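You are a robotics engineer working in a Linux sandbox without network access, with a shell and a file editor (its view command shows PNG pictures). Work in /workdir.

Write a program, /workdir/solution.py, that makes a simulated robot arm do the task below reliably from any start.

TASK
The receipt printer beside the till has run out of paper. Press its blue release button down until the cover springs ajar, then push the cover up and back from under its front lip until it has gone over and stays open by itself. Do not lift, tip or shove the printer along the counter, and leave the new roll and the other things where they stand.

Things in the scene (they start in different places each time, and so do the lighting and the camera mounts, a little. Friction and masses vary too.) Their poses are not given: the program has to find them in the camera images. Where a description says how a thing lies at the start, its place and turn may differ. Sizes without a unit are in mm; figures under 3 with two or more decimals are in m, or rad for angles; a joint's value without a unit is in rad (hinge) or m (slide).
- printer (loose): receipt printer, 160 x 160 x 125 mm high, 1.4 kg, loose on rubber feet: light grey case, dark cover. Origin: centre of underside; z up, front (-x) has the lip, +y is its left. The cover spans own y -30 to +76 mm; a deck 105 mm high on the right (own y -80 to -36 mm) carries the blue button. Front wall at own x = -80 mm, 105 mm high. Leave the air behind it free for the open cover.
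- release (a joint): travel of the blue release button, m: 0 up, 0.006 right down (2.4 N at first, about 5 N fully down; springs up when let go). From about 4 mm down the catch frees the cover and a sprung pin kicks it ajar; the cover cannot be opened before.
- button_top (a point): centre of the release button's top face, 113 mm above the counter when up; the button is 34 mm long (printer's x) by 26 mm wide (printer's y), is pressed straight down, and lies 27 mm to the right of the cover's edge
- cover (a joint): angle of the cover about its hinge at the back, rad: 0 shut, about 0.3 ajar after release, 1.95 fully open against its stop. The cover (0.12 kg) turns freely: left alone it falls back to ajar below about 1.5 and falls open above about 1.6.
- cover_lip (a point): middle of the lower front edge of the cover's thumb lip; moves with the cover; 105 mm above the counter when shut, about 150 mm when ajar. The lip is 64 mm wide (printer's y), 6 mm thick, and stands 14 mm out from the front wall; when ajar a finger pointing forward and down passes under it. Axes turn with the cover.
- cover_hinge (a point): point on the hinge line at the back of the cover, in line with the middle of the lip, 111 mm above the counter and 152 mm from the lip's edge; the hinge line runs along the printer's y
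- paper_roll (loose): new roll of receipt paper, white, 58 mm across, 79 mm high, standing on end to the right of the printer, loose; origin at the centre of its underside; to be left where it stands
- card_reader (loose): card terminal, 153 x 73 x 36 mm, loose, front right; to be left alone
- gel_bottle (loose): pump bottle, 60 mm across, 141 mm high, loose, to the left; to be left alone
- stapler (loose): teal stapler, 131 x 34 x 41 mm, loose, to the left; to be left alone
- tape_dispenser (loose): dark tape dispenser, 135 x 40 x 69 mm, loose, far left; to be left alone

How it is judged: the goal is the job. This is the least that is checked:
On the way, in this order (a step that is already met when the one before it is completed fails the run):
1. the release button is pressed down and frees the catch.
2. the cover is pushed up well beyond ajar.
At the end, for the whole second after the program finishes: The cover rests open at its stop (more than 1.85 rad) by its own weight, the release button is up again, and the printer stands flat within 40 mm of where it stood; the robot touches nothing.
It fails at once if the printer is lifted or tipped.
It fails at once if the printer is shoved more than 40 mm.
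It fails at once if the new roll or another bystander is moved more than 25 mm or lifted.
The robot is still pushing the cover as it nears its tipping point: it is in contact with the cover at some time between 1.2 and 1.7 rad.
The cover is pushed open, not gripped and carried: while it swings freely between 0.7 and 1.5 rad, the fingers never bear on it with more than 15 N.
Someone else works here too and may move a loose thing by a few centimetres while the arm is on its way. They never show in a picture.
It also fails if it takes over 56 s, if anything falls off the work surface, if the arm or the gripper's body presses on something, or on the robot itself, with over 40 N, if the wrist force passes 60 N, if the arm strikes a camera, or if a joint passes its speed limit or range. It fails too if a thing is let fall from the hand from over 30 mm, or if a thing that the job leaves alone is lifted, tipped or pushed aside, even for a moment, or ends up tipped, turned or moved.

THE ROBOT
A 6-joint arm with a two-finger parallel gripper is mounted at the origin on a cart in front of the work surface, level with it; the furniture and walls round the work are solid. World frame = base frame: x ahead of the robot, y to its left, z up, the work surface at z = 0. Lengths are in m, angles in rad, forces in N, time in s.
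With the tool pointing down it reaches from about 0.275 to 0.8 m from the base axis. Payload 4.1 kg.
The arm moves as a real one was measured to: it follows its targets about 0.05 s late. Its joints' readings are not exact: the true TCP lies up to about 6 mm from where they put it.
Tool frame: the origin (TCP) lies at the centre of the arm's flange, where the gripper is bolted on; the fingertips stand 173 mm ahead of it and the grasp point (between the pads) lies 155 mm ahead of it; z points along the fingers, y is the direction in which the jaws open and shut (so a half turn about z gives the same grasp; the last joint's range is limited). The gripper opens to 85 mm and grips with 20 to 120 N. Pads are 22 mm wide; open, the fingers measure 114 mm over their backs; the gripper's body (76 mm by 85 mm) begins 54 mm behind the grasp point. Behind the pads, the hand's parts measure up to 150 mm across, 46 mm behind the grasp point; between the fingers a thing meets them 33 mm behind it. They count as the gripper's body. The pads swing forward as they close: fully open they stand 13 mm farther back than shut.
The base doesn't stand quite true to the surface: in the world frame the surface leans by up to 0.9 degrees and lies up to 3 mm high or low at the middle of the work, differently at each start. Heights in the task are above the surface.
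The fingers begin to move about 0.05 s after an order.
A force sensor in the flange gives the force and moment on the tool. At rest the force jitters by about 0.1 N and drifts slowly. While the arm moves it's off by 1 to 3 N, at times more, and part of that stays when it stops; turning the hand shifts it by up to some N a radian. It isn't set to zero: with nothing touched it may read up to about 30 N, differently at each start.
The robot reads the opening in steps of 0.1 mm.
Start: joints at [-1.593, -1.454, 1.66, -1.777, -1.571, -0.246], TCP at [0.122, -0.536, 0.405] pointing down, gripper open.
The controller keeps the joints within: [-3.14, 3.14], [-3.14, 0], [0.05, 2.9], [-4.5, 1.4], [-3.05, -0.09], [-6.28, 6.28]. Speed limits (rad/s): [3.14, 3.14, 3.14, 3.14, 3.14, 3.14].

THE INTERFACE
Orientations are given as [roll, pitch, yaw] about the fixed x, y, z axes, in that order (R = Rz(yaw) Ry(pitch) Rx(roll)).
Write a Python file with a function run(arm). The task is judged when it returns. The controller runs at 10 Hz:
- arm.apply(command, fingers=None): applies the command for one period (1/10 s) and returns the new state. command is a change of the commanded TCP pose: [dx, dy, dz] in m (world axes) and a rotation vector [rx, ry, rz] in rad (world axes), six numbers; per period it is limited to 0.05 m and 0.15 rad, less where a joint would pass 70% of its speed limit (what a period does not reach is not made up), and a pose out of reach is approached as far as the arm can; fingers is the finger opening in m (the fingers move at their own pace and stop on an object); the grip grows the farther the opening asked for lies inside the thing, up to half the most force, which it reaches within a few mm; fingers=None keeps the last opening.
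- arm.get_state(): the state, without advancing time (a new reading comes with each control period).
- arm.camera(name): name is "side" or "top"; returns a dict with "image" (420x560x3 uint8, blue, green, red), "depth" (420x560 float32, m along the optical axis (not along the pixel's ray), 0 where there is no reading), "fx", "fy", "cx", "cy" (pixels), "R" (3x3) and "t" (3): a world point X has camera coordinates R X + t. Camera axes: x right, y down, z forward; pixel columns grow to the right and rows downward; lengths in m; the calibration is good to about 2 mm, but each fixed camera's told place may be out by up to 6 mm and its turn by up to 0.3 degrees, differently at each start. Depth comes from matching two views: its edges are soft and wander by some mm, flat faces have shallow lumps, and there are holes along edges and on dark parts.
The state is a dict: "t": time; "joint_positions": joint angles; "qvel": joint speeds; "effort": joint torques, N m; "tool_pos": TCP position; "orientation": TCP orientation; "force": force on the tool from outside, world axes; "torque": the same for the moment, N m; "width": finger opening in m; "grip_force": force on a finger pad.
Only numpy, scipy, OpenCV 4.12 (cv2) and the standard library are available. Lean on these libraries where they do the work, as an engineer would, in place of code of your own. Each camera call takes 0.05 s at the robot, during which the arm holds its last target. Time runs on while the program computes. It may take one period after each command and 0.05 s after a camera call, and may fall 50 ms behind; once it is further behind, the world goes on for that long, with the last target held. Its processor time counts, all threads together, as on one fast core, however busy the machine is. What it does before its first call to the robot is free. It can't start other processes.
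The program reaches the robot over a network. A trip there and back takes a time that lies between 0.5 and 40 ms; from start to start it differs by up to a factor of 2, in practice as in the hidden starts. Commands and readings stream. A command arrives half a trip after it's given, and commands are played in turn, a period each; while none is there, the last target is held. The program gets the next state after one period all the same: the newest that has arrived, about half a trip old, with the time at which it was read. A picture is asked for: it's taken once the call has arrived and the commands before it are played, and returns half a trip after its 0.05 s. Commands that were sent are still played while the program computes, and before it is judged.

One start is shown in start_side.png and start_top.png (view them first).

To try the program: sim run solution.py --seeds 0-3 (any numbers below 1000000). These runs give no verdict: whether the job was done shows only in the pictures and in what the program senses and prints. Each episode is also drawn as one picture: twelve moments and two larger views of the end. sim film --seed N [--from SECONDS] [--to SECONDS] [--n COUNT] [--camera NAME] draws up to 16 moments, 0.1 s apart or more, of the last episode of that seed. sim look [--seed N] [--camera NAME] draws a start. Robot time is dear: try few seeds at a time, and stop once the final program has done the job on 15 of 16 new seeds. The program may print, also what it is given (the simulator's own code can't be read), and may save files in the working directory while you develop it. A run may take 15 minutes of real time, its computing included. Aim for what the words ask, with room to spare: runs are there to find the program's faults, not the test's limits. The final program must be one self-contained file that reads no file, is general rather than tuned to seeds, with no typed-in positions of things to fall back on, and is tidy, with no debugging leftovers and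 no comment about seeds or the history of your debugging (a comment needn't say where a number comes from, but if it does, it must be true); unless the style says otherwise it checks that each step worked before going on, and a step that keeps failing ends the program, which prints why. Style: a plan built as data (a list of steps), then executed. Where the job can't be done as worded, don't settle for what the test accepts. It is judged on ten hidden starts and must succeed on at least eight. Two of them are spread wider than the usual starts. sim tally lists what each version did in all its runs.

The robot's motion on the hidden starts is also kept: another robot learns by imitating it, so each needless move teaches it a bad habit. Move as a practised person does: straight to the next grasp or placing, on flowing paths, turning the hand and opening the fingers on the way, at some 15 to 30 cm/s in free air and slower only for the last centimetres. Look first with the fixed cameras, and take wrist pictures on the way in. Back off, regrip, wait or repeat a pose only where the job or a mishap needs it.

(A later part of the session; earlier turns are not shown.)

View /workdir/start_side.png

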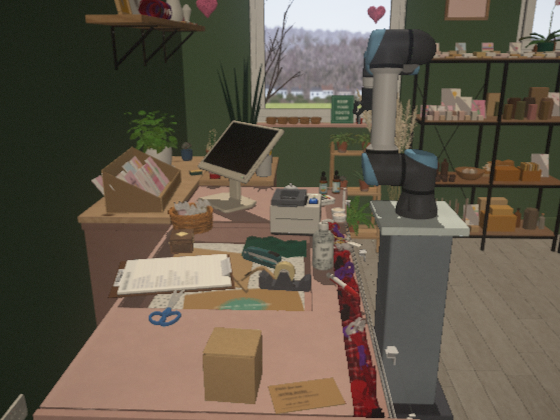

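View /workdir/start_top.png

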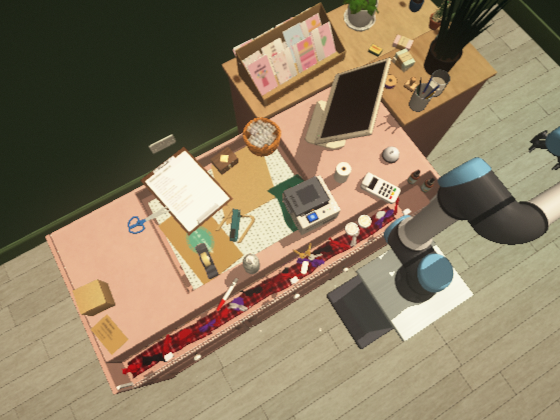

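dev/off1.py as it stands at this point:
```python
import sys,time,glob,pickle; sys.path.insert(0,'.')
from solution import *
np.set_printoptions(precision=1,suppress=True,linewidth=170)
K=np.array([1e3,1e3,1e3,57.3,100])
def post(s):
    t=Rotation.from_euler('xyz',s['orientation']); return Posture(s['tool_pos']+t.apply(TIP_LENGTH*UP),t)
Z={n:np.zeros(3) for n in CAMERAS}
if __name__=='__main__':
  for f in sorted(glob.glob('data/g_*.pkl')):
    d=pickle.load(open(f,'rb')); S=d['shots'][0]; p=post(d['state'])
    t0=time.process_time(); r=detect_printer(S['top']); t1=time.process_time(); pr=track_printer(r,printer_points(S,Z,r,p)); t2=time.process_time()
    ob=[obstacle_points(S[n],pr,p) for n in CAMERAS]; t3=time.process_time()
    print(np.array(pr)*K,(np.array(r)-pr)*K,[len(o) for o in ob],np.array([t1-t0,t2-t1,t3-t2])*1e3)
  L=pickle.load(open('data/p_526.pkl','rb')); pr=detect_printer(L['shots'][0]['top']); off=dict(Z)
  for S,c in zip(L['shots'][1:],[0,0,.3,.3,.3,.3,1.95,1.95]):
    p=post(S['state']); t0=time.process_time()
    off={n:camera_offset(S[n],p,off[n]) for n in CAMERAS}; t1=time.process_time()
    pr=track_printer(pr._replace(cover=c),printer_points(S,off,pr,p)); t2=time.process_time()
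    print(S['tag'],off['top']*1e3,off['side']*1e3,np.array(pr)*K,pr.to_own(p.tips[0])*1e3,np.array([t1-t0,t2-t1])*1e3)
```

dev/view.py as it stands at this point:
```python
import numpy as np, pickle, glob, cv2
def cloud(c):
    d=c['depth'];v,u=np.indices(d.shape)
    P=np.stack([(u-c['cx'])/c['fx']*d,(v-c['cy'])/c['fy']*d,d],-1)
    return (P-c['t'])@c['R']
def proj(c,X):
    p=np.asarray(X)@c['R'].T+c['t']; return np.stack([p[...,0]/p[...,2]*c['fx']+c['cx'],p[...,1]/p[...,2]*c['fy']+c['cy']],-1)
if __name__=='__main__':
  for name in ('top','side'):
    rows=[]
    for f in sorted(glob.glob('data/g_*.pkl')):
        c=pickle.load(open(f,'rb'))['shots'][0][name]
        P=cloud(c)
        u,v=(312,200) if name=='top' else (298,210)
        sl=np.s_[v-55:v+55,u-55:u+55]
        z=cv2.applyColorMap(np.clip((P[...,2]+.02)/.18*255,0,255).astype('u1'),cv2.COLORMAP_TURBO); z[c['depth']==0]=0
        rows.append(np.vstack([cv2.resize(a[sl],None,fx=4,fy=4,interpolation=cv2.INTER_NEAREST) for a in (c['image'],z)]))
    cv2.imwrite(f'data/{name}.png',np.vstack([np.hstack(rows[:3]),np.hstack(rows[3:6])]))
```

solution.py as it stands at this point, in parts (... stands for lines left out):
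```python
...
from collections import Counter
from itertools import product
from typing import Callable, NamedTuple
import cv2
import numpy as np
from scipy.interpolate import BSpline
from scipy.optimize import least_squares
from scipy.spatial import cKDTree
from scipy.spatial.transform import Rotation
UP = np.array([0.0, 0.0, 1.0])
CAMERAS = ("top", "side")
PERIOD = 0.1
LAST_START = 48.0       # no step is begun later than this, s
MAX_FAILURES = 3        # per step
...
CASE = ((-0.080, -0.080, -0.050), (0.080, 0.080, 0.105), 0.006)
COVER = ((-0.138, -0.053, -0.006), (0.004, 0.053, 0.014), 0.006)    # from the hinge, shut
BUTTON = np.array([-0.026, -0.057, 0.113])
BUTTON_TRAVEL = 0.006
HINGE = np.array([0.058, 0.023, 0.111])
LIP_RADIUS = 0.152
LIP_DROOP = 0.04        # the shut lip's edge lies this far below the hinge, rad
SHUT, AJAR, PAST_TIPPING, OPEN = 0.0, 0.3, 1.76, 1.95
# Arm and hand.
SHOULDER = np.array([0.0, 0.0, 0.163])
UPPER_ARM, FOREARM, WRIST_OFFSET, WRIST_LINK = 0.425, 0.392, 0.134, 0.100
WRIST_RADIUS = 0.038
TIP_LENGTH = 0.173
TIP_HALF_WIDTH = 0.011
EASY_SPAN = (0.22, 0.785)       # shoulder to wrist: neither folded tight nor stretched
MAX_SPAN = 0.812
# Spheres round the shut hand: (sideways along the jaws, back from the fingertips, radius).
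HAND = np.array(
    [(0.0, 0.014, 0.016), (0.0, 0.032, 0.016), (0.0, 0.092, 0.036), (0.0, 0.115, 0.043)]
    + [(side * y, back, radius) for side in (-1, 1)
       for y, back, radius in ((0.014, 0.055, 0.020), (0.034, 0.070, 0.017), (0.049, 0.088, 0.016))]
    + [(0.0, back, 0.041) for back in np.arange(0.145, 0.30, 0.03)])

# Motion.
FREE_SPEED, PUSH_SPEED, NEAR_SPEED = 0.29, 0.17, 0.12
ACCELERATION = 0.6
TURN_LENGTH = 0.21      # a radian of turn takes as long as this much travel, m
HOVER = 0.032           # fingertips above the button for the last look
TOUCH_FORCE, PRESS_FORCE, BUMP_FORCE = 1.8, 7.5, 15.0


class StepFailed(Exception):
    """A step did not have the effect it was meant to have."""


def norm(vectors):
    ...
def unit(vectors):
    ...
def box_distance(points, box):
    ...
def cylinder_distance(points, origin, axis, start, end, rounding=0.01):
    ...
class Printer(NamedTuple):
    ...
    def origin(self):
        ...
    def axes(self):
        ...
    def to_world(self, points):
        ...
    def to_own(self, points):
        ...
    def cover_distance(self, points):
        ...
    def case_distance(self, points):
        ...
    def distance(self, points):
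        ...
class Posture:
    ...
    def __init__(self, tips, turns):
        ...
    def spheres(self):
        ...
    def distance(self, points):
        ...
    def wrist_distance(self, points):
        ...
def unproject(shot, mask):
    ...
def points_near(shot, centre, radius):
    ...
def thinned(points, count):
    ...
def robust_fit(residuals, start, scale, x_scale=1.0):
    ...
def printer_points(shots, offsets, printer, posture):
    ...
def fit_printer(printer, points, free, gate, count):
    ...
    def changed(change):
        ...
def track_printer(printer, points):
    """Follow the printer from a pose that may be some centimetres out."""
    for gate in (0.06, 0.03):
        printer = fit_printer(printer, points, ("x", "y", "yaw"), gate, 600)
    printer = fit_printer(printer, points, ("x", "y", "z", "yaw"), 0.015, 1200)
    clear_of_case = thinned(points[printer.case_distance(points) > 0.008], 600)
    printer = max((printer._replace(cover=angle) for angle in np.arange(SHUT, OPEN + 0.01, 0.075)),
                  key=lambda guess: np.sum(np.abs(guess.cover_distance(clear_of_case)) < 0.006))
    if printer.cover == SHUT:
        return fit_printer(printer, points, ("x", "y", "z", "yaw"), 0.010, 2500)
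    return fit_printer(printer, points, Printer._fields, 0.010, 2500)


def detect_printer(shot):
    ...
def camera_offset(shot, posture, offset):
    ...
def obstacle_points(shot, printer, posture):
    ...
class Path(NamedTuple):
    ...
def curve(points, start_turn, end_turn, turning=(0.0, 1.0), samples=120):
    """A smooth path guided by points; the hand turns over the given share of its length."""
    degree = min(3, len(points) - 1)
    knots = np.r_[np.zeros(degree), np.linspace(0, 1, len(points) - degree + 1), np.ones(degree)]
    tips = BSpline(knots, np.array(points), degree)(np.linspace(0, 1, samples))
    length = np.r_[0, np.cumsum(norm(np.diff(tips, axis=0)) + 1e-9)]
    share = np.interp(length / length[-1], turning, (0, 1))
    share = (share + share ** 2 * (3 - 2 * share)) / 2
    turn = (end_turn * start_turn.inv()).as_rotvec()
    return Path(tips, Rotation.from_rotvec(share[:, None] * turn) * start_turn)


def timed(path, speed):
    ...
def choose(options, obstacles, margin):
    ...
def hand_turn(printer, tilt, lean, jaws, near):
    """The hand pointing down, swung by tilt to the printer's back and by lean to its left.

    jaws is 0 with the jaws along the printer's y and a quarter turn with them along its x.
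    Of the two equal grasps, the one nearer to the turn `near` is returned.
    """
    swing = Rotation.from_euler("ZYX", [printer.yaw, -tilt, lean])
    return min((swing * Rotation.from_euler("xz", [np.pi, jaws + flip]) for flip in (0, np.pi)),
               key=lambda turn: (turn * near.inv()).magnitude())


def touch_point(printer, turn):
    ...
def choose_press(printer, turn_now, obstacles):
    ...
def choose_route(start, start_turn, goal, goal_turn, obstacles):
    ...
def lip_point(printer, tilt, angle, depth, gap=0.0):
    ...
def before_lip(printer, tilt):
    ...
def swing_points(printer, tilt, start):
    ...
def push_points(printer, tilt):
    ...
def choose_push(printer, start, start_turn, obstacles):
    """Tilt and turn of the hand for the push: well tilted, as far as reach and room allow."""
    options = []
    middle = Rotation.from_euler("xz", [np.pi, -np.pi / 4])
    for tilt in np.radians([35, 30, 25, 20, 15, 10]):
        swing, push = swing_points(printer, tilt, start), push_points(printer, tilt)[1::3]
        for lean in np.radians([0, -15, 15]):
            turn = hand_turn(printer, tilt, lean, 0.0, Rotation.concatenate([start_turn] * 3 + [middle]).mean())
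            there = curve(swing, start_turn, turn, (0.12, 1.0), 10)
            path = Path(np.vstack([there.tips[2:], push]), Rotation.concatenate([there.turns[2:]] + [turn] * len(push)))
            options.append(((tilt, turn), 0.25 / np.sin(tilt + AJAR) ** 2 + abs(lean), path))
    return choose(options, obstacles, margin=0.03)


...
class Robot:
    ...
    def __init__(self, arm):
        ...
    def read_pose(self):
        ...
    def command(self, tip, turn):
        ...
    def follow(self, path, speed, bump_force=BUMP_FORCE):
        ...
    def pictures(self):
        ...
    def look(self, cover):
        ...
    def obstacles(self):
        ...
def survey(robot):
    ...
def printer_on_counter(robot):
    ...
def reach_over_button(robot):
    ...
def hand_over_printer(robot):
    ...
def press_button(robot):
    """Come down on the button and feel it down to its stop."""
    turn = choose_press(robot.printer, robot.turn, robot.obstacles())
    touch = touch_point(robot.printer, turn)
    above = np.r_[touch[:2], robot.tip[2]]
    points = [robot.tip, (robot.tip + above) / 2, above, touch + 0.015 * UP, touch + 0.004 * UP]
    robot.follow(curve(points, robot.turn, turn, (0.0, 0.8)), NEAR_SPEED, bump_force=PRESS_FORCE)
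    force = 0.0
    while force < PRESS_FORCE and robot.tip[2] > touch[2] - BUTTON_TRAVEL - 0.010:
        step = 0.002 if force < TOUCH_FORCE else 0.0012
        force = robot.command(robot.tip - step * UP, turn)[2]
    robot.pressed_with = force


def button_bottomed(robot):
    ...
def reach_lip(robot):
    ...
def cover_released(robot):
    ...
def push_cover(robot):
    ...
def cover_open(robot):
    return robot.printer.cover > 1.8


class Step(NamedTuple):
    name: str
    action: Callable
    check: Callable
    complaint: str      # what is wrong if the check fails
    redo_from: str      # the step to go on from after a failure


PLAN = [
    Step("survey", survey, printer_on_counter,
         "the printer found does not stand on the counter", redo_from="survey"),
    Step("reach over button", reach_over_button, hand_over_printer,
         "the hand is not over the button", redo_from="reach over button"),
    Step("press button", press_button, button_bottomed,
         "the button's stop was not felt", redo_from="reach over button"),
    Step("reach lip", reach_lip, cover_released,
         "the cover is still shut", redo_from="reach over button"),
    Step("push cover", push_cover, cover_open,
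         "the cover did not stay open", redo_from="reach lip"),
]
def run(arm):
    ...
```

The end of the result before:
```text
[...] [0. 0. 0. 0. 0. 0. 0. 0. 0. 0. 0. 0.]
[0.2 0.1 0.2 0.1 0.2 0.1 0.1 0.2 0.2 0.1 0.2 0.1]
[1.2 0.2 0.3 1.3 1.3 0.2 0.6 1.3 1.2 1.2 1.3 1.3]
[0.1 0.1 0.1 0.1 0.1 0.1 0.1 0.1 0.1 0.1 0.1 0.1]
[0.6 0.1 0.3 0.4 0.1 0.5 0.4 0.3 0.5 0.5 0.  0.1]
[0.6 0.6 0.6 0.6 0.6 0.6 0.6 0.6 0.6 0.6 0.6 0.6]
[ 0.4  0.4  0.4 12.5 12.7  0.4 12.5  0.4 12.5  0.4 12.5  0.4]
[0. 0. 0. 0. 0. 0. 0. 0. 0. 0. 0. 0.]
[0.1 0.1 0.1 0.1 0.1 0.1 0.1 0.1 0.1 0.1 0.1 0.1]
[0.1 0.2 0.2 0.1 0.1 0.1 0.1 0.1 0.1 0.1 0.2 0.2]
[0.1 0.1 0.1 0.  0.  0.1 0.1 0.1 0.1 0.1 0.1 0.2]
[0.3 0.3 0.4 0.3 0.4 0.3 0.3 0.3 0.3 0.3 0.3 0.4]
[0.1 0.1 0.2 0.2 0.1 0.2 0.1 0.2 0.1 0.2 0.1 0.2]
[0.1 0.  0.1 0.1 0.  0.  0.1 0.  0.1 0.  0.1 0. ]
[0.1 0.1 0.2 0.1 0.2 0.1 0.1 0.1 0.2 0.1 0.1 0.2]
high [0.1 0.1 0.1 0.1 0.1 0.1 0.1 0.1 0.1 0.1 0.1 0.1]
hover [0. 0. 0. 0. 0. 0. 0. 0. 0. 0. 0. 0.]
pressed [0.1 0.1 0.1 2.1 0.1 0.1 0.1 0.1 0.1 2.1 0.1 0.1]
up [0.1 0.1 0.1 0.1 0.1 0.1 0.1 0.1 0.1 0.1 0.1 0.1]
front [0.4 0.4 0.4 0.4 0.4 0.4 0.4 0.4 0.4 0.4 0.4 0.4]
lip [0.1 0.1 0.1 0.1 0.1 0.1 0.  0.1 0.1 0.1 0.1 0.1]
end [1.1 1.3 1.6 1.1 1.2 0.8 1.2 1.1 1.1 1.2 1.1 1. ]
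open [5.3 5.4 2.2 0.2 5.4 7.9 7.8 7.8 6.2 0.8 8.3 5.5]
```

```bash
cd /workdir; python3 - <<'E'
s=open('solution.py').read()
s=s.replace('''    printer = max((printer._replace(cover=angle) for angle in np.arange(SHUT, OPEN + 0.01, 0.075)),
''','''    printer = max((printer._replace(cover=angle) for angle in (SHUT, *np.linspace(0.2, OPEN, 26))),
''')
s=s.replace('''    middle = Rotation.from_euler("xz", [np.pi, -np.pi / 4])
''','')
s=s.replace('Rotation.concatenate([start_turn] * 3 + [middle]).mean())','start_turn)')
s=s.replace('''    Of the two equal grasps, the one nearer to the turn `near` is returned.
''','''    Of the two equal turns the one nearer to `near` is taken; close calls go to the one that
    winds the last joint up less.
''')
s=s.replace('''key=lambda turn: (turn * near.inv()).magnitude())''','''key=lambda turn: (turn * near.inv()).magnitude() + 0.2 * (turn * UNWOUND.inv()).magnitude())''')
s=s.replace('''MAX_SPAN = 0.812
''','''MAX_SPAN = 0.812
UNWOUND = Rotation.from_euler("x", np.pi)       # hand down, last joint near mid-range
''')
open('solution.py','w').write(s)
E
cat > dev/hook.py <<'E'

import pickle as _pk, time as _tm
np.set_printoptions(precision=1,suppress=True,linewidth=170)
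_K=np.array([1e3,1e3,1e3,57.3,100]); _LOG={'shots':[],'states':[]}; _run=run
_pic=Robot.pictures; _cmd=Robot.command; _look=Robot.look
def _pictures(self):
    tip=self.tip; shots,p=_pic(self); _LOG['shots'].append(dict(shots,state=self.state,tag=str(len(_LOG['shots']))))
    if norm(tip-self.tip)>.0015: print('  !! off command',(self.tip-tip)*1e3)
    return shots,p
def _command(self,tip,turn):
    f=_cmd(self,tip,turn); _LOG['states'].append((self.state,tip,f,_LOG.get('step'))); return f
Robot.pictures=_pictures; Robot.command=_command
def _wrap(st):
    def act(r):
        _LOG['step']=st.name; n=len(_LOG['states']); old=r.printer
        try: st.action(r)
        finally:
            F=np.array([s[2] for s in _LOG['states'][n:]]).reshape(-1,3); p=r.printer; _LOG['x']=np.array(p); _LOG.setdefault('pr',[]).append((st.name,tuple(p),dict(r.offsets)))
            if old is None: print(st.name,np.array(p)*_K); return
            msg='%-17s t=%.1f maxF %.1f'%(st.name,r.state['t'],norm(F).max() if len(F) else 0)
            if st.name=='press button': print(msg,'tip',p.to_own(r.tip)*1e3,'axis',np.degrees(p.axes.T@r.turn.apply(UP))[:2],F[-11:,2])
            else: print(msg,'d',np.r_[old.to_own(p.origin)*1e3,(p.yaw-old.yaw)*57.3],'cover %.2f'%p.cover,'off',r.offsets['top']*1e3,r.offsets['side']*1e3,('tilt %.0f'%np.degrees(r.tilt) if st.name=='reach lip' else ''))
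    return st._replace(action=act)
PLAN=[_wrap(s) for s in PLAN]
def run(arm):
    try: _run(arm)
    finally: _pk.dump(_LOG,open('data/r_%d_%d.pkl'%tuple(np.array(_LOG['pr'][0][1][:2])*1e3),'wb'))
E
cat > dev/go.sh <<'E'
cd /workdir; cat solution.py dev/hook.py > dev/logged.py; sim run dev/logged.py --seeds $1
E
bash dev/go.sh 0-3
```

```text
seed 0: ran (11.9 s, 0.07 s of it while the program computed)
  peaks (forces smoothed over 0.04 s; joint_speed as a share of its limit): {'wrist_N': 13.35, 'joint_speed': 0.45}
  printed:
    survey [ 532.2  311.3    0.9 -169.9    0. ]
    reach over button t=4.4 maxF 3.0 d [ 3.7 -2.   0.1 -0.4] cover 0.00 off [ 5.  -0.8  2.3] [ 0.  -2.9 -7.3] 
    press button      t=5.6 maxF 12.0 tip [-26.  -59.  106.2] axis [ 0. -0.] [ 1.   1.6 -0.2 -0.3  0.2  0.2  3.2  3.3  4.   4.8 11.5]
    reach lip         t=7.7 maxF 6.6 d [-0.6 -1.8  1.9  1.1] cover 0.26 off [ 5.4 -3.3  1.4] [  2.1  -3.7 -10.7] tilt 25
    push cover        t=10.5 maxF 2.7 d [ 7.3 -0.7 -1.2  0.3] cover 1.89 off [ 3.3 -1.7  0.5] [ 1.1 -4.3 -6.2] 
    Done: the cover rests open at 1.89 rad.
seed 1: ran (11.62 s, 0.06 s of it while the program computed)
  peaks (forces smoothed over 0.04 s; joint_speed as a share of its limit): {'wrist_N': 16.84, 'joint_speed': 0.35}
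  printed:
    survey [ 503.4  306.9   -1.8 -115.6    0. ]
    reach over button t=4.2 maxF 4.2 d [-1.5  4.4  0.8 -0.8] cover 0.00 off [-2.3  6.9 -1.6] [-3.8 -0.8  1.6] 
    press button      t=5.5 maxF 16.2 tip [-26. -59. 105.] axis [ 0. -0.] [ 0.6  0.6 -0.4  0.5  0.6  2.9  3.7  4.4  4.2  5.1 14.7]
    reach lip         t=7.5 maxF 6.7 d [-2.5  0.5 -0.2  1.4] cover 0.29 off [-3.3  7.9 -3. ] [-3.7 -2.6  1.2] tilt 35
    push cover        t=10.2 maxF 5.5 d [ 0.6  0.1 -1.  -1.6] cover 1.88 off [-4.9  6.1 -3.7] [-5.  -2.1  5.7] 
    Done: the cover rests open at 1.88 rad.
seed 2: ran (11.46 s, 0.1 s of it while the program computed)
  peaks (forces smoothed over 0.04 s; joint_speed as a share of its limit): {'wrist_N': 27.38, 'joint_speed': 0.39}
  printed:
    survey [575.  178.    5.1  12.1   0. ]
    reach over button t=3.7 maxF 2.9 d [-4.4  1.3 -5.5  0.8] cover 0.00 off [3.6 1.  6. ] [ 5.5  1.1 -8.2] 
    press button      t=5.3 maxF 23.2 tip [-26. -59. 101.] axis [-0.  0.] [-1.2 -0.4 -0.2 -0.2 -0.   2.2  2.9  3.5  3.4  4.  21. ]
    reach lip         t=7.3 maxF 13.6 d [-2.9 -1.2 -1.9  0.9] cover 0.29 off [6.8 2.4 5.9] [ 5.7  0.6 -4. ] tilt 35
    push cover        t=10.1 maxF 6.7 d [ 2.8 -0.  -1.  -1.2] cover 1.86 off [5.8 1.5 4.3] [ 5.1  0.8 -9.1] 
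    Done: the cover rests open at 1.86 rad.
seed 3: ran (11.67 s, 0.12 s of it while the program computed)
  peaks (forces smoothed over 0.04 s; joint_speed as a share of its limit): {'wrist_N': 20.65, 'joint_speed': 0.4}
  printed:
    survey [ 514.3  253.6    1.  -137.     0. ]
    reach over button t=4.1 maxF 3.8 d [-4.6  2.  -2.8 -1.5] cover 0.00 off [ 2.5 -3.1  3.4] [-4.2 -0.5  8. ] 
    press button      t=5.6 maxF 19.0 tip [-26. -59. 103.] axis [ 0. -0.] [-0.3 -0.8 -0.2 -0.9 -0.6  2.5  2.8  3.6  3.9  4.  17.7]
    reach lip         t=7.6 maxF 4.3 d [ 1.3 -1.  -2.2  0.8] cover 0.29 off [ 0.9 -4.6  3.3] [-2.7 -0.1  7.9] tilt 30
    push cover        t=10.3 maxF 3.7 d [ 1.8 -0.3 -1.8  0. ] cover 1.90 off [ 1.6 -3.6  2.3] [-2.9 -0.1 11.4] 
    Done: the cover rests open at 1.90 rad.
seed 0 drawn, picture: /workdir/pics/film_21_0.png
seed 1 drawn, picture: /workdir/pics/film_21_1.png
seed 2 drawn, picture: /workdir/pics/film_21_2.png
seed 3 drawn, picture: /workdir/pics/film_21_3.png
4 run
```

View /workdir/pics/film_21_2.png

```bash
cd /workdir; ls data/r_*; sim film --seed 2 --from 5.2 --to 9.9 --n 16 --camera side; python3 - <<'E'
import pickle,numpy as np,glob
np.set_printoptions(precision=1,suppress=True,linewidth=170)
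L=pickle.load(open(glob.glob('data/r_57*.pkl')[0],'rb'))
for s,tip,f,n in L['states']:
    if 4.5<s['t']<5.7 or n=='push cover': print(n,'%.2f'%s['t'],tip*1e3,'%.1f'%((s['tool_pos'][2]-.173)*1e3),f)
E
```

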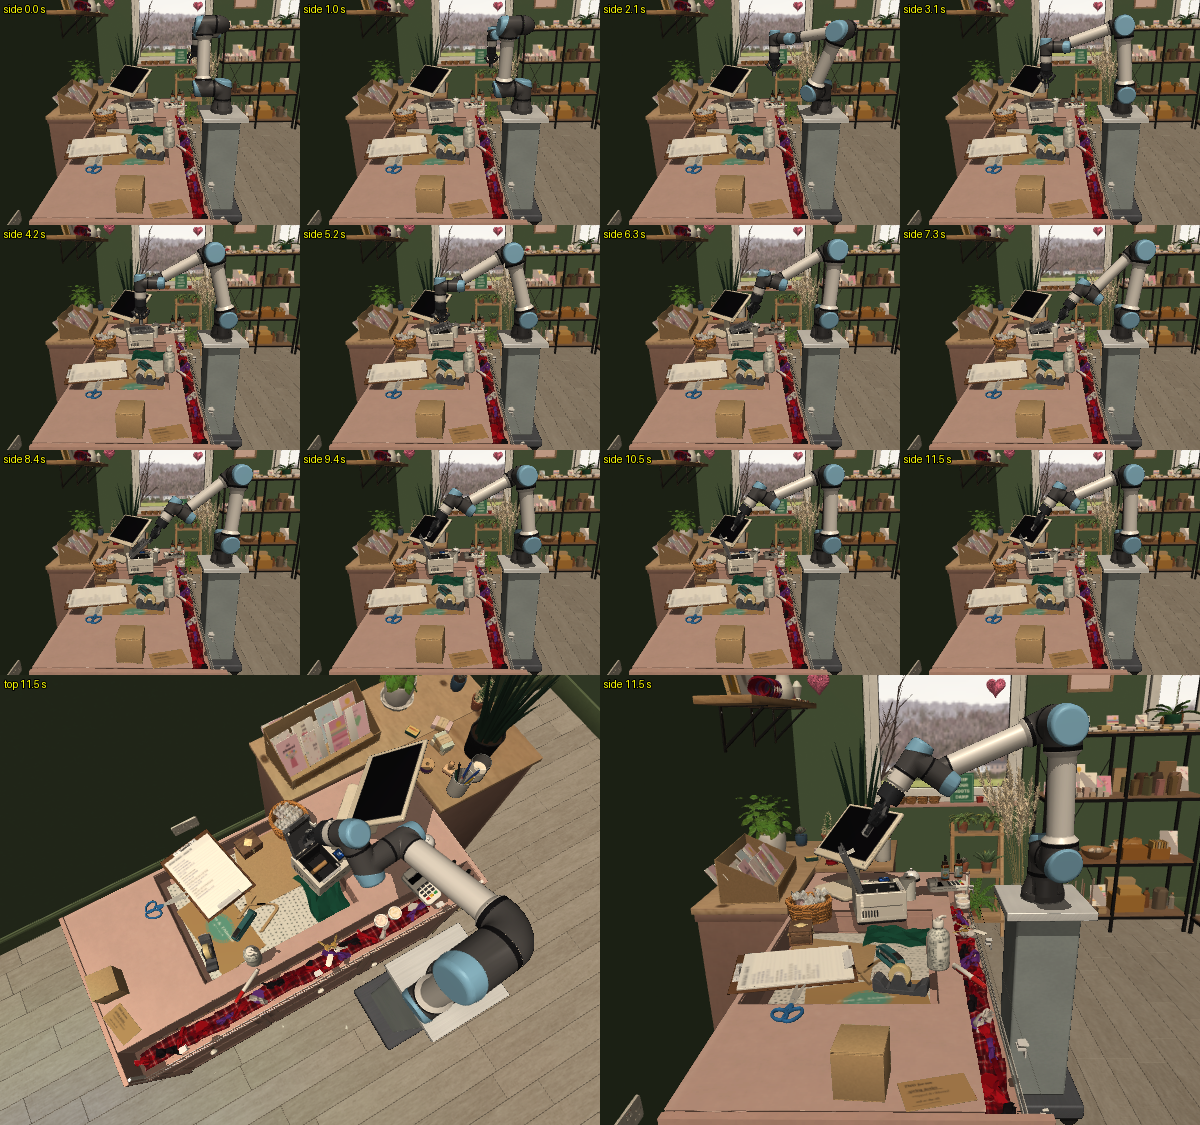

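```text
data/r_503_306.pkl
data/r_514_253.pkl
data/r_532_311.pkl
data/r_574_177.pkl
picture: /workdir/pics/part_0_2.png
press button 4.57 [558.3 115.  110.5] 112.2 [ 0.2  0.7 -0.2]
press button 4.67 [558.3 115.  108.5] 110.2 [ 0.1  0.4 -0. ]
press button 4.77 [558.3 115.  106.5] 108.3 [-1.   0.6  2.2]
press button 4.87 [558.3 115.  105.3] 106.6 [-1.2  0.4  2.9]
press button 4.97 [558.3 115.  104.1] 105.4 [-2.1  0.2  3.5]
press button 5.07 [558.3 115.  102.9] 104.2 [-2.3  0.4  3.4]
press button 5.17 [558.3 115.  101.7] 103.1 [-2.4  0.2  4. ]
press button 5.27 [558.3 115.  100.5] 102.4 [-10.   -0.2  21. ]
reach lip 5.37 [558.2 115.  103.4] 102.7 [-7.8  0.5 11.2]
reach lip 5.47 [557.6 114.8 111.6] 105.9 [1.6 0.6 1.4]
reach lip 5.57 [555.  114.1 122.9] 114.5 [-0.6  1.2 -1.6]
reach lip 5.67 [550.9 113.2 132. ] 125.4 [ 1.1 -0.3 -1.8]
push cover 7.43 [456.  175.4 140.3] 110.7 [ 0.  -0.4  0.8]
push cover 7.53 [458.6 175.1 135.4] 108.0 [ 0.4 -0.3  0.9]
push cover 7.63 [463.5 175.1 127.7] 102.4 [ 0.1 -0.1  0.4]
push cover 7.73 [469.1 175.9 122.5] 95.2 [-0.4  0.  -0.6]
push cover 7.83 [474.4 177.1 121.7] 91.0 [-0.2 -1.2 -0.5]
push cover 7.93 [479.3 178.3 126.8] 91.6 [-0.6 -0.4 -0.8]
push cover 8.03 [483.9 179.5 139. ] 98.2 [-6.5 -1.7  0. ]
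push cover 8.13 [489.8 180.9 154.7] 111.4 [-1.2 -1.2 -0.5]
push cover 8.23 [497.1 182.7 169.8] 127.2 [-0.3 -0.  -0.5]
push cover 8.33 [506.  184.9 184. ] 142.2 [-0.  -0.  -0.4]
push cover 8.43 [516.3 187.5 197.1] 156.2 [ 0.5 -1.  -1.3]
push cover 8.53 [528.2 190.4 208.7] 168.9 [ 1.1  0.3 -0.3]
push cover 8.63 [541.7 193.7 218.4] 180.1 [ 0.4 -1.1 -1. ]
push cover 8.73 [556.2 197.3 226.2] 189.3 [ 1.3 -0.8 -1.8]
push cover 8.83 [571.5 201.1 232.1] 196.7 [-1.1 -1.1  0.4]
push cover 8.93 [587.5 205.  236. ] 202.1 [-0.7  0.5 -0.3]
push cover 9.03 [603.8 209.  237.8] 205.5 [-0.7  0.2 -0.3]
push cover 9.13 [618.1 212.6 237.7] 206.7 [ 0.2 -1.1 -0.9]
push cover 9.23 [626.6 214.7 237.1] 206.4 [ 1.2  0.9 -0.6]
push cover 9.33 [629.6 215.4 236.8] 205.7 [ 1.   0.1 -0. ]
push cover 9.43 [628.2 215.1 238.9] 206.0 [ 0.9  0.6 -0.1]
push cover 9.53 [624.  214.1 245. ] 209.0 [ 0.9 -0.3 -1.2]
push cover 9.63 [617.  212.5 255.3] 216.2 [ 1.1 -0.8 -1.4]
push cover 9.73 [610.  210.9 265.5] 226.6 [ 1.  -0.8 -0.9]
push cover 9.83 [605.8 209.9 271.7] 236.1 [ 0.9  0.1 -0.3]
push cover 9.93 [604.4 209.6 273.7] 241.3 [ 0.1 -0.4 -0.1]
```

View /workdir/pics/part_0_2.png

```bash
cd /workdir; cat > dev/verify.py <<'E'
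import sys,os; sys.path.insert(0,'dev')
from off1 import *
from view import proj
fs=sorted(glob.glob('data/r_*.pkl'),key=os.path.getmtime)[-int(sys.argv[1]):]
rows=[]
def btn(c,pr):
    uv=proj(c,pr.to_world(BUTTON)); im=c['image'].astype(float); w=np.clip(im[...,0]-im[...,2]-15,0,40)
    v,u=np.indices(w.shape); w=w*(np.hypot(u-uv[0],v-uv[1])<11); 
    return np.array([(w*u).sum(),(w*v).sum()])/max(w.sum(),1),w.sum()/40
for f in fs:
    L=pickle.load(open(f,'rb')); p0=Printer(*L['pr'][0][1]); p1=Printer(*L['pr'][-1][1])
    a,na=btn(L['shots'][0]['top'],p0); out=[]
    for S in L['shots'][-2:]:
        b,nb=btn(S['top'],p1); out.append('%s (%d/%d px)'%((b-a)*3.6,nb,na))
    print(f,'button shift mm: before push, end',*out)
    r=[]
    for S,nm in ((L['shots'][0],'top'),(L['shots'][-1],'top'),(L['shots'][0],'side'),(L['shots'][-2],'side'),(L['shots'][-1],'side')):
        c=S[nm]; u,v=proj(c,p0.origin+[0,0,.13]).astype(int); h=80 if nm=='top' else 56
        r.append(cv2.resize(c['image'][v-h:v+h,u-h:u+h],(380,380),interpolation=cv2.INTER_CUBIC))
    rows.append(np.hstack(r))
for i in range(0,len(rows),4): cv2.imwrite('data/v%d.png'%(i//4),np.vstack(rows[i:i+4]))
E
python3 dev/verify.py 4
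```

View /workdir/data/v0.png

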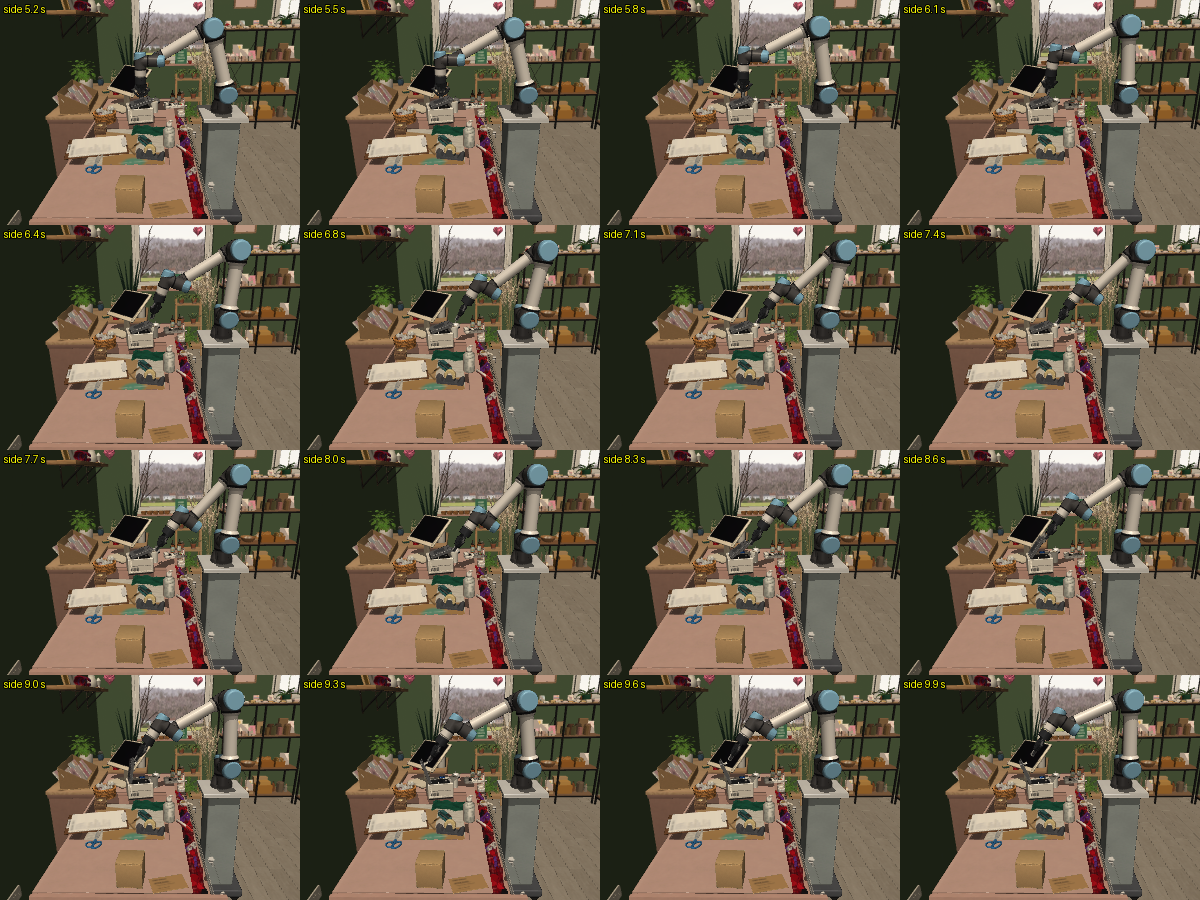

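```text
data/r_532_311.pkl button shift mm: before push, end [0. 0.] (70/70 px) [-0.  0.] (70/70 px)
data/r_514_253.pkl button shift mm: before push, end [0. 0.] (70/70 px) [-0.  0.] (70/70 px)
data/r_503_306.pkl button shift mm: before push, end [0.1 0.1] (64/69 px) [0.1 0.1] (65/69 px)
data/r_574_177.pkl button shift mm: before push, end [ 0.5 -1.4] (54/61 px) [0.7 0.3] (55/61 px)
```

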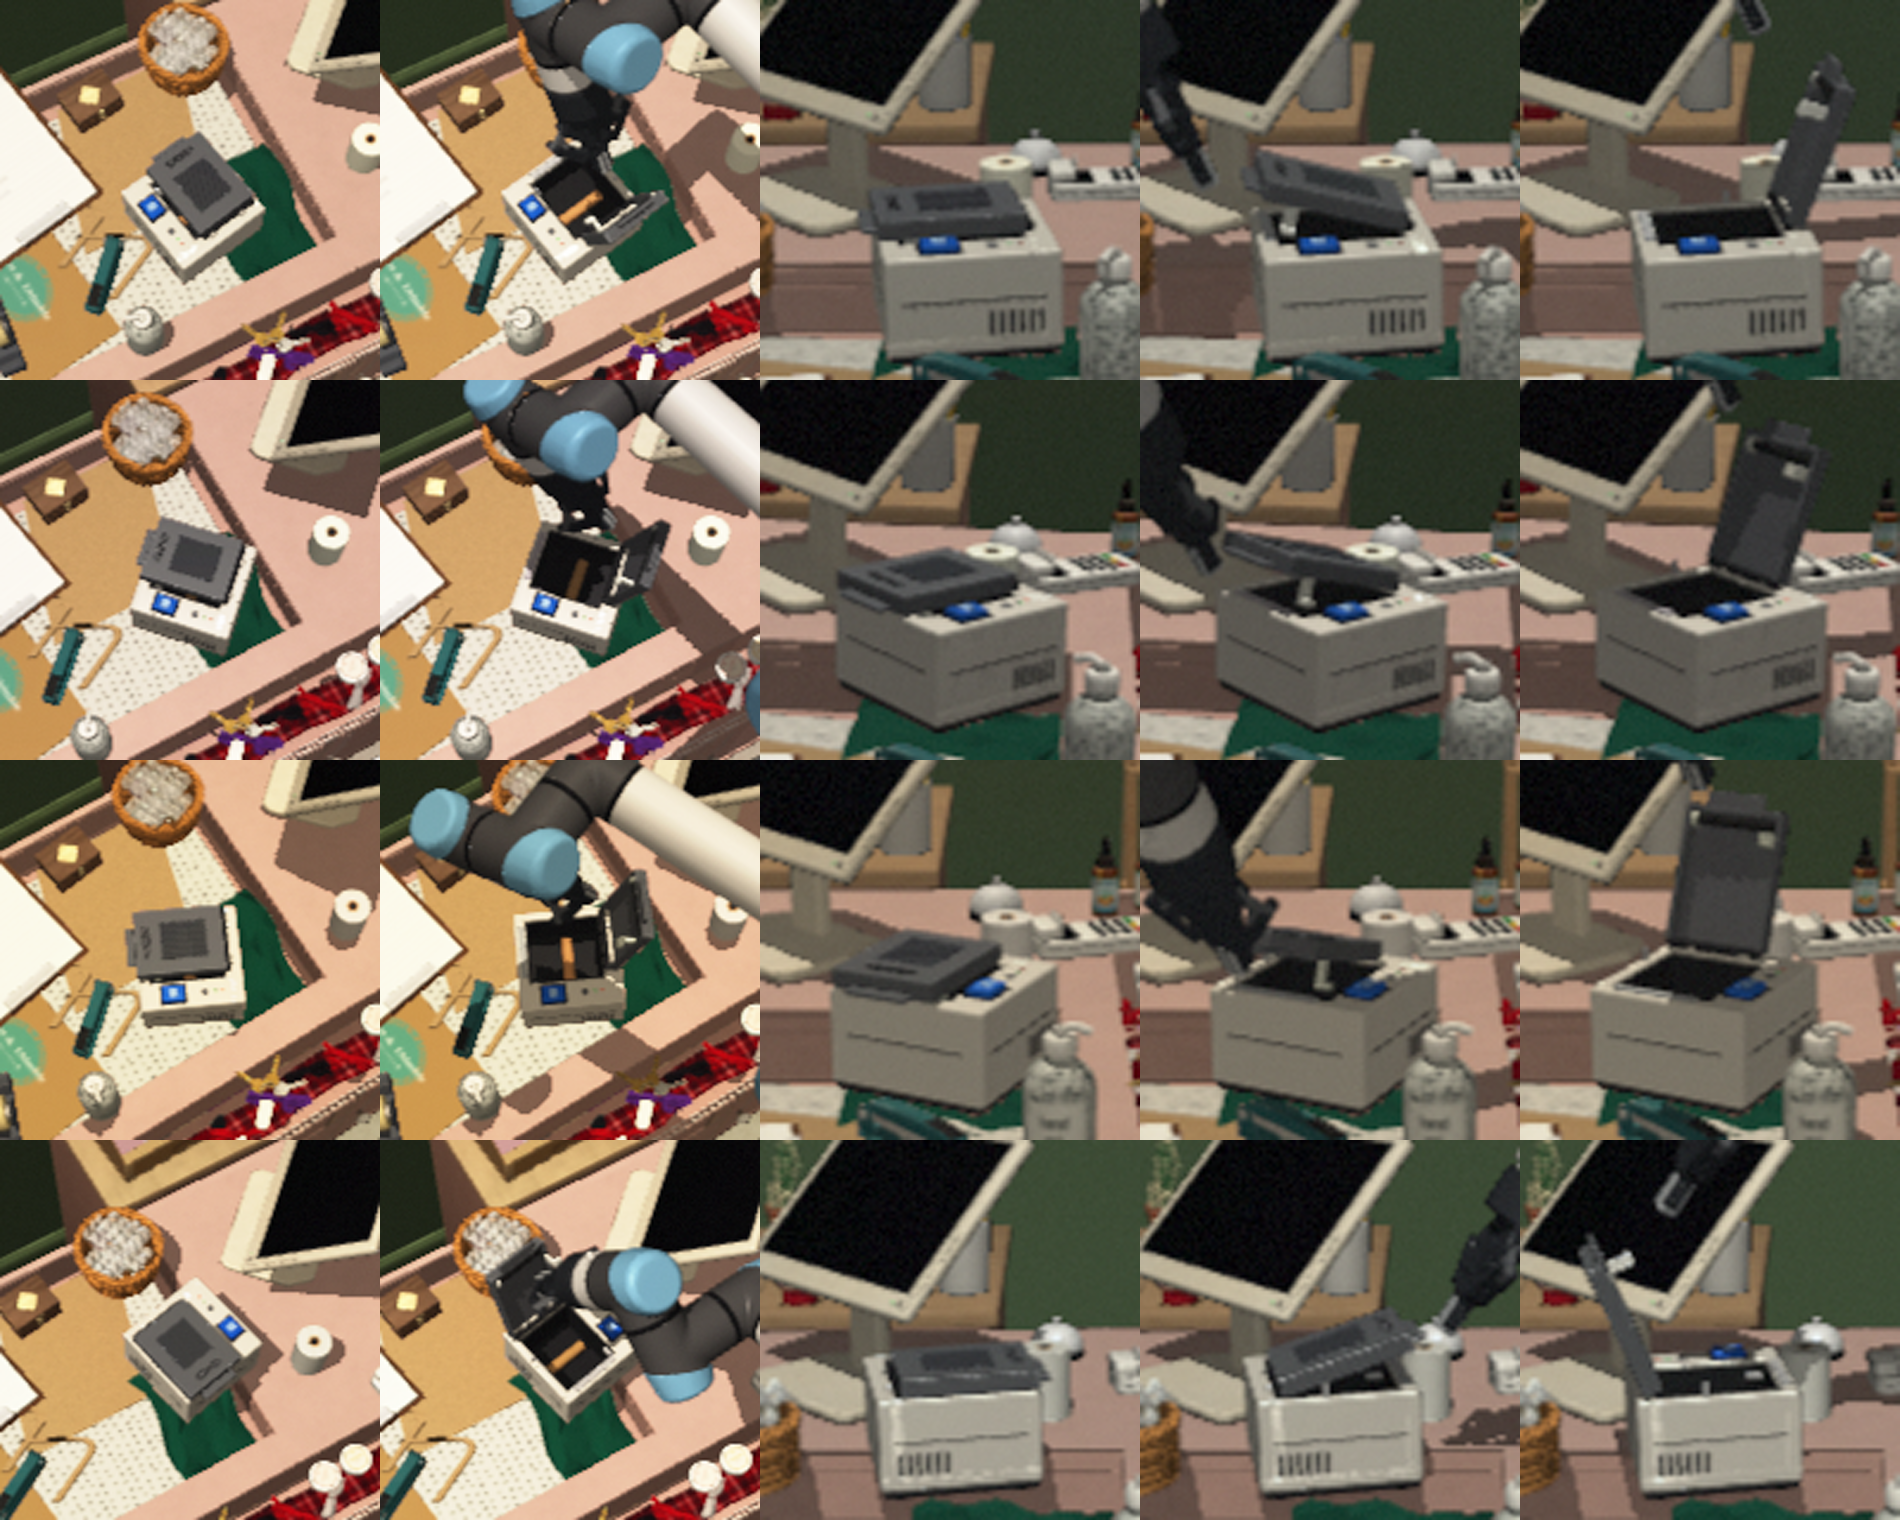

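```bash
cd /workdir; python3 - <<'E'
s=open('solution.py').read()
s=s.replace('''        step = 0.002 if force < TOUCH_FORCE else 0.0012
''','''        step = np.interp(force, (1.0, 3.5), (0.002, 0.0006))    # slower as the spring gives
''')
s=s.replace("TOUCH_FORCE, PRESS_FORCE, BUMP_FORCE = 1.8, 7.5, 15.0","PRESS_FORCE = 7.5       # more than the button's spring gives, so it is on its stop\nBUMP_FORCE = 15.0")
open('solution.py','w').write(s)
E
bash dev/go.sh 10-15 | grep -v drawn; python3 dev/verify.py 6
```

```text
seed 10: ran (11.38 s, 0.1 s of it while the program computed)
  peaks (forces smoothed over 0.04 s; joint_speed as a share of its limit): {'wrist_N': 15.9, 'joint_speed': 0.52}
  printed:
    survey [544.8 139.9  -8.7  46.    0. ]
    reach over button t=3.6 maxF 2.7 d [-4.6  0.   7.  -0.8] cover 0.00 off [ 4.4 -2.1 -7.8] [ 1.7  3.6 -4.6] 
    press button      t=5.3 maxF 15.0 tip [-26.  -59.  105.1] axis [-0.  0.] [ 0.2 -0.3  1.9  3.3  3.3  3.5  4.1  4.1  4.3  4.6 13.2]
    reach lip         t=7.3 maxF 4.1 d [ 4.5  1.5 -2.4 -0. ] cover 0.30 off [ 4.1 -2.8 -8.3] [ 0.6  0.8 -0.7] tilt 35
    push cover        t=10.1 maxF 7.4 d [-2.4 -1.1 -1.4  0.1] cover 1.96 off [ 3.9 -0.1 -9.5] [ 2.3  2.3 -0.8] 
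    Done: the cover rests open at 1.96 rad.
seed 11: ran (11.27 s, 0.17 s of it while the program computed)
  peaks (forces smoothed over 0.04 s; joint_speed as a share of its limit): {'wrist_N': 14.22, 'joint_speed': 0.33}
  printed:
    survey [451.4 190.7  -0.6  -5.7   0. ]
    reach over button t=3.5 maxF 2.4 d [ 2.9 -1.7 -3.8 -0. ] cover 0.00 off [-4.6  0.1  2. ] [10.9  0.4  3.9] 
    press button      t=5.1 maxF 12.8 tip [-26.  -59.  106.3] axis [-0.  0.] [-0.4 -0.4 -0.7  2.8  3.3  3.5  3.7  3.9  4.   4.4 11.6]
    reach lip         t=7.2 maxF 3.8 d [-0.4  0.7 -0.5  0.2] cover 0.30 off [-4.  -1.8  2.1] [12.7  0.1  1. ] tilt 35
    push cover        t=9.9 maxF 3.6 d [ 1.  -0.7 -1.1  0.6] cover 1.85 off [-4.6 -0.   0.3] [11.9  1.3  4.5] 
    Done: the cover rests open at 1.85 rad.
seed 12: ran (11.81 s, 0.1 s of it while the program computed)
  peaks (forces smoothed over 0.04 s; joint_speed as a share of its limit): {'wrist_N': 13.98, 'joint_speed': 0.3}
  printed:
    survey [510.  223.8   5.1 112.1   0. ]
    reach over button t=3.9 maxF 4.0 d [-4.4 -0.3 -3.6  0.1] cover 0.00 off [-1.5  3.   4. ] [0.6 3.3 3.4] 
    press button      t=5.7 maxF 13.0 tip [-26.  -59.  105.3] axis [-0.  0.] [ 0.2  3.   3.4  3.6  4.   4.4  4.1  4.6  4.7  4.4 11.9]
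    reach lip         t=7.7 maxF 4.3 d [2.4 1.3 0.2 0.5] cover 0.29 off [0.2 3.9 3.5] [1.2 3.3 5.1] tilt 25
    push cover        t=10.4 maxF 8.2 d [-0.3  0.2 -0.8  0.3] cover 1.96 off [-0.8  3.5  1.4] [4.1 3.5 3.2] 
    Done: the cover rests open at 1.96 rad.
seed 13: ran (12.06 s, 0.05 s of it while the program computed)
  peaks (forces smoothed over 0.04 s; joint_speed as a share of its limit): {'wrist_N': 15.34, 'joint_speed': 0.46}
  printed:
    survey [ 465.6  294.3    2.5 -170.7    0. ]
    reach over button t=4.2 maxF 3.3 d [ 2.7 -1.2 -5.5  0.8] cover 0.00 off [4.6 1.7 4.3] [-2.6 -2.3  3.7] 
    press button      t=5.9 maxF 15.1 tip [-26.  -59.  107.3] axis [ 0. -0.] [ 0.1  3.   3.5  4.   4.1  4.3  4.2  4.5  4.6  5.7 13.7]
    reach lip         t=7.9 maxF 5.2 d [-0.1 -0.2  2.2  0.3] cover 0.27 off [3.8 1.  4.4] [-2.6 -2.7  0.4] tilt 35
    push cover        t=10.7 maxF 6.2 d [ 1.9  0.8 -2.3 -0.8] cover 1.95 off [2.9 0.5 2.8] [-3.8 -2.4  5.8] 
    Done: the cover rests open at 1.95 rad.
seed 14: ran (11.53 s, 0.2 s of it while the program computed)
  peaks (forces smoothed over 0.04 s; joint_speed as a share of its limit): {'wrist_N': 10.65, 'joint_speed': 0.45}
  printed:
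    survey [468.7 131.3   3.  162.6   0. ]
    reach over button t=3.8 maxF 2.6 d [ 2.1  7.3 -5.1  1.2] cover 0.00 off [1.9 7.1 5.3] [6.4 4.7 1. ] 
    press button      t=5.3 maxF 9.7 tip [-26.  -59.  107.2] axis [ 0. -0.] [ 0.3 -0.9  0.4  0.5  3.2  4.1  3.5  4.2  4.3  4.9  9. ]
    reach lip         t=7.3 maxF 4.0 d [-1.8  0.3  3.1 -2.2] cover 0.28 off [1.1 9.1 3.8] [ 4.4  5.5 -2.4] tilt 25
    push cover        t=10.2 maxF 4.5 d [ 0.8 -0.9 -1.8  2.1] cover 1.94 off [0.7 8.6 2.6] [5.1 5.6 0.5] 
    Done: the cover rests open at 1.94 rad.
seed 15: ran (11.93 s)
  peaks (forces smoothed over 0.04 s; joint_speed as a share of its limit): {'wrist_N': 14.36, 'joint_speed': 0.52}
  printed:
    survey [462.1 335.2  -3.   73.7   0. ]
    reach over button t=4.1 maxF 3.4 d [-1.6 -4.2 -1.9 -0.9] cover 0.00 off [1.7 4.2 2.6] [-7.6  3.3  0.9] 
    press button      t=5.8 maxF 13.0 tip [-26.  -59.  106.2] axis [-0.  0.] [ 0.1  0.4  3.5  4.2  4.2  4.2  4.3  4.5  4.4  5.  12. ]
    reach lip         t=7.9 maxF 4.0 d [0.5 0.7 0.3 0.8] cover 0.27 off [2.5 2.6 1.8] [-6.   3.1  1.8] tilt 35
    push cover        t=10.6 maxF 3.8 d [-1.4  0.6  1.  -0.2] cover 1.95 off [1.4 4.7 0.1] [-4.4  3.4  2.5] 
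    Done: the cover rests open at 1.95 rad.
6 run
data/r_509_223.pkl button shift mm: before push, end [0.2 0. ] (63/62 px) [-1.4  1.5] (55/62 px)
data/r_544_139.pkl button shift mm: before push, end [-0.1 -2.7] (46/60 px) [2.5 2.2] (48/60 px)
data/r_465_294.pkl button shift mm: before push, end [0.  0.1] (70/69 px) [-0.2  0.5] (67/69 px)
data/r_451_190.pkl button shift mm: before push, end [ 0.4 -0.3] (71/74 px) [  4.7 -20.4] (188/74 px)
data/r_468_131.pkl button shift mm: before push, end [1.  0.1] (69/71 px) [ 0.3 -0.2] (62/71 px)
data/r_462_335.pkl button shift mm: before push, end [-0.3 -0.5] (62/64 px) [-1013.3  -715.1] (0/64 px)
```

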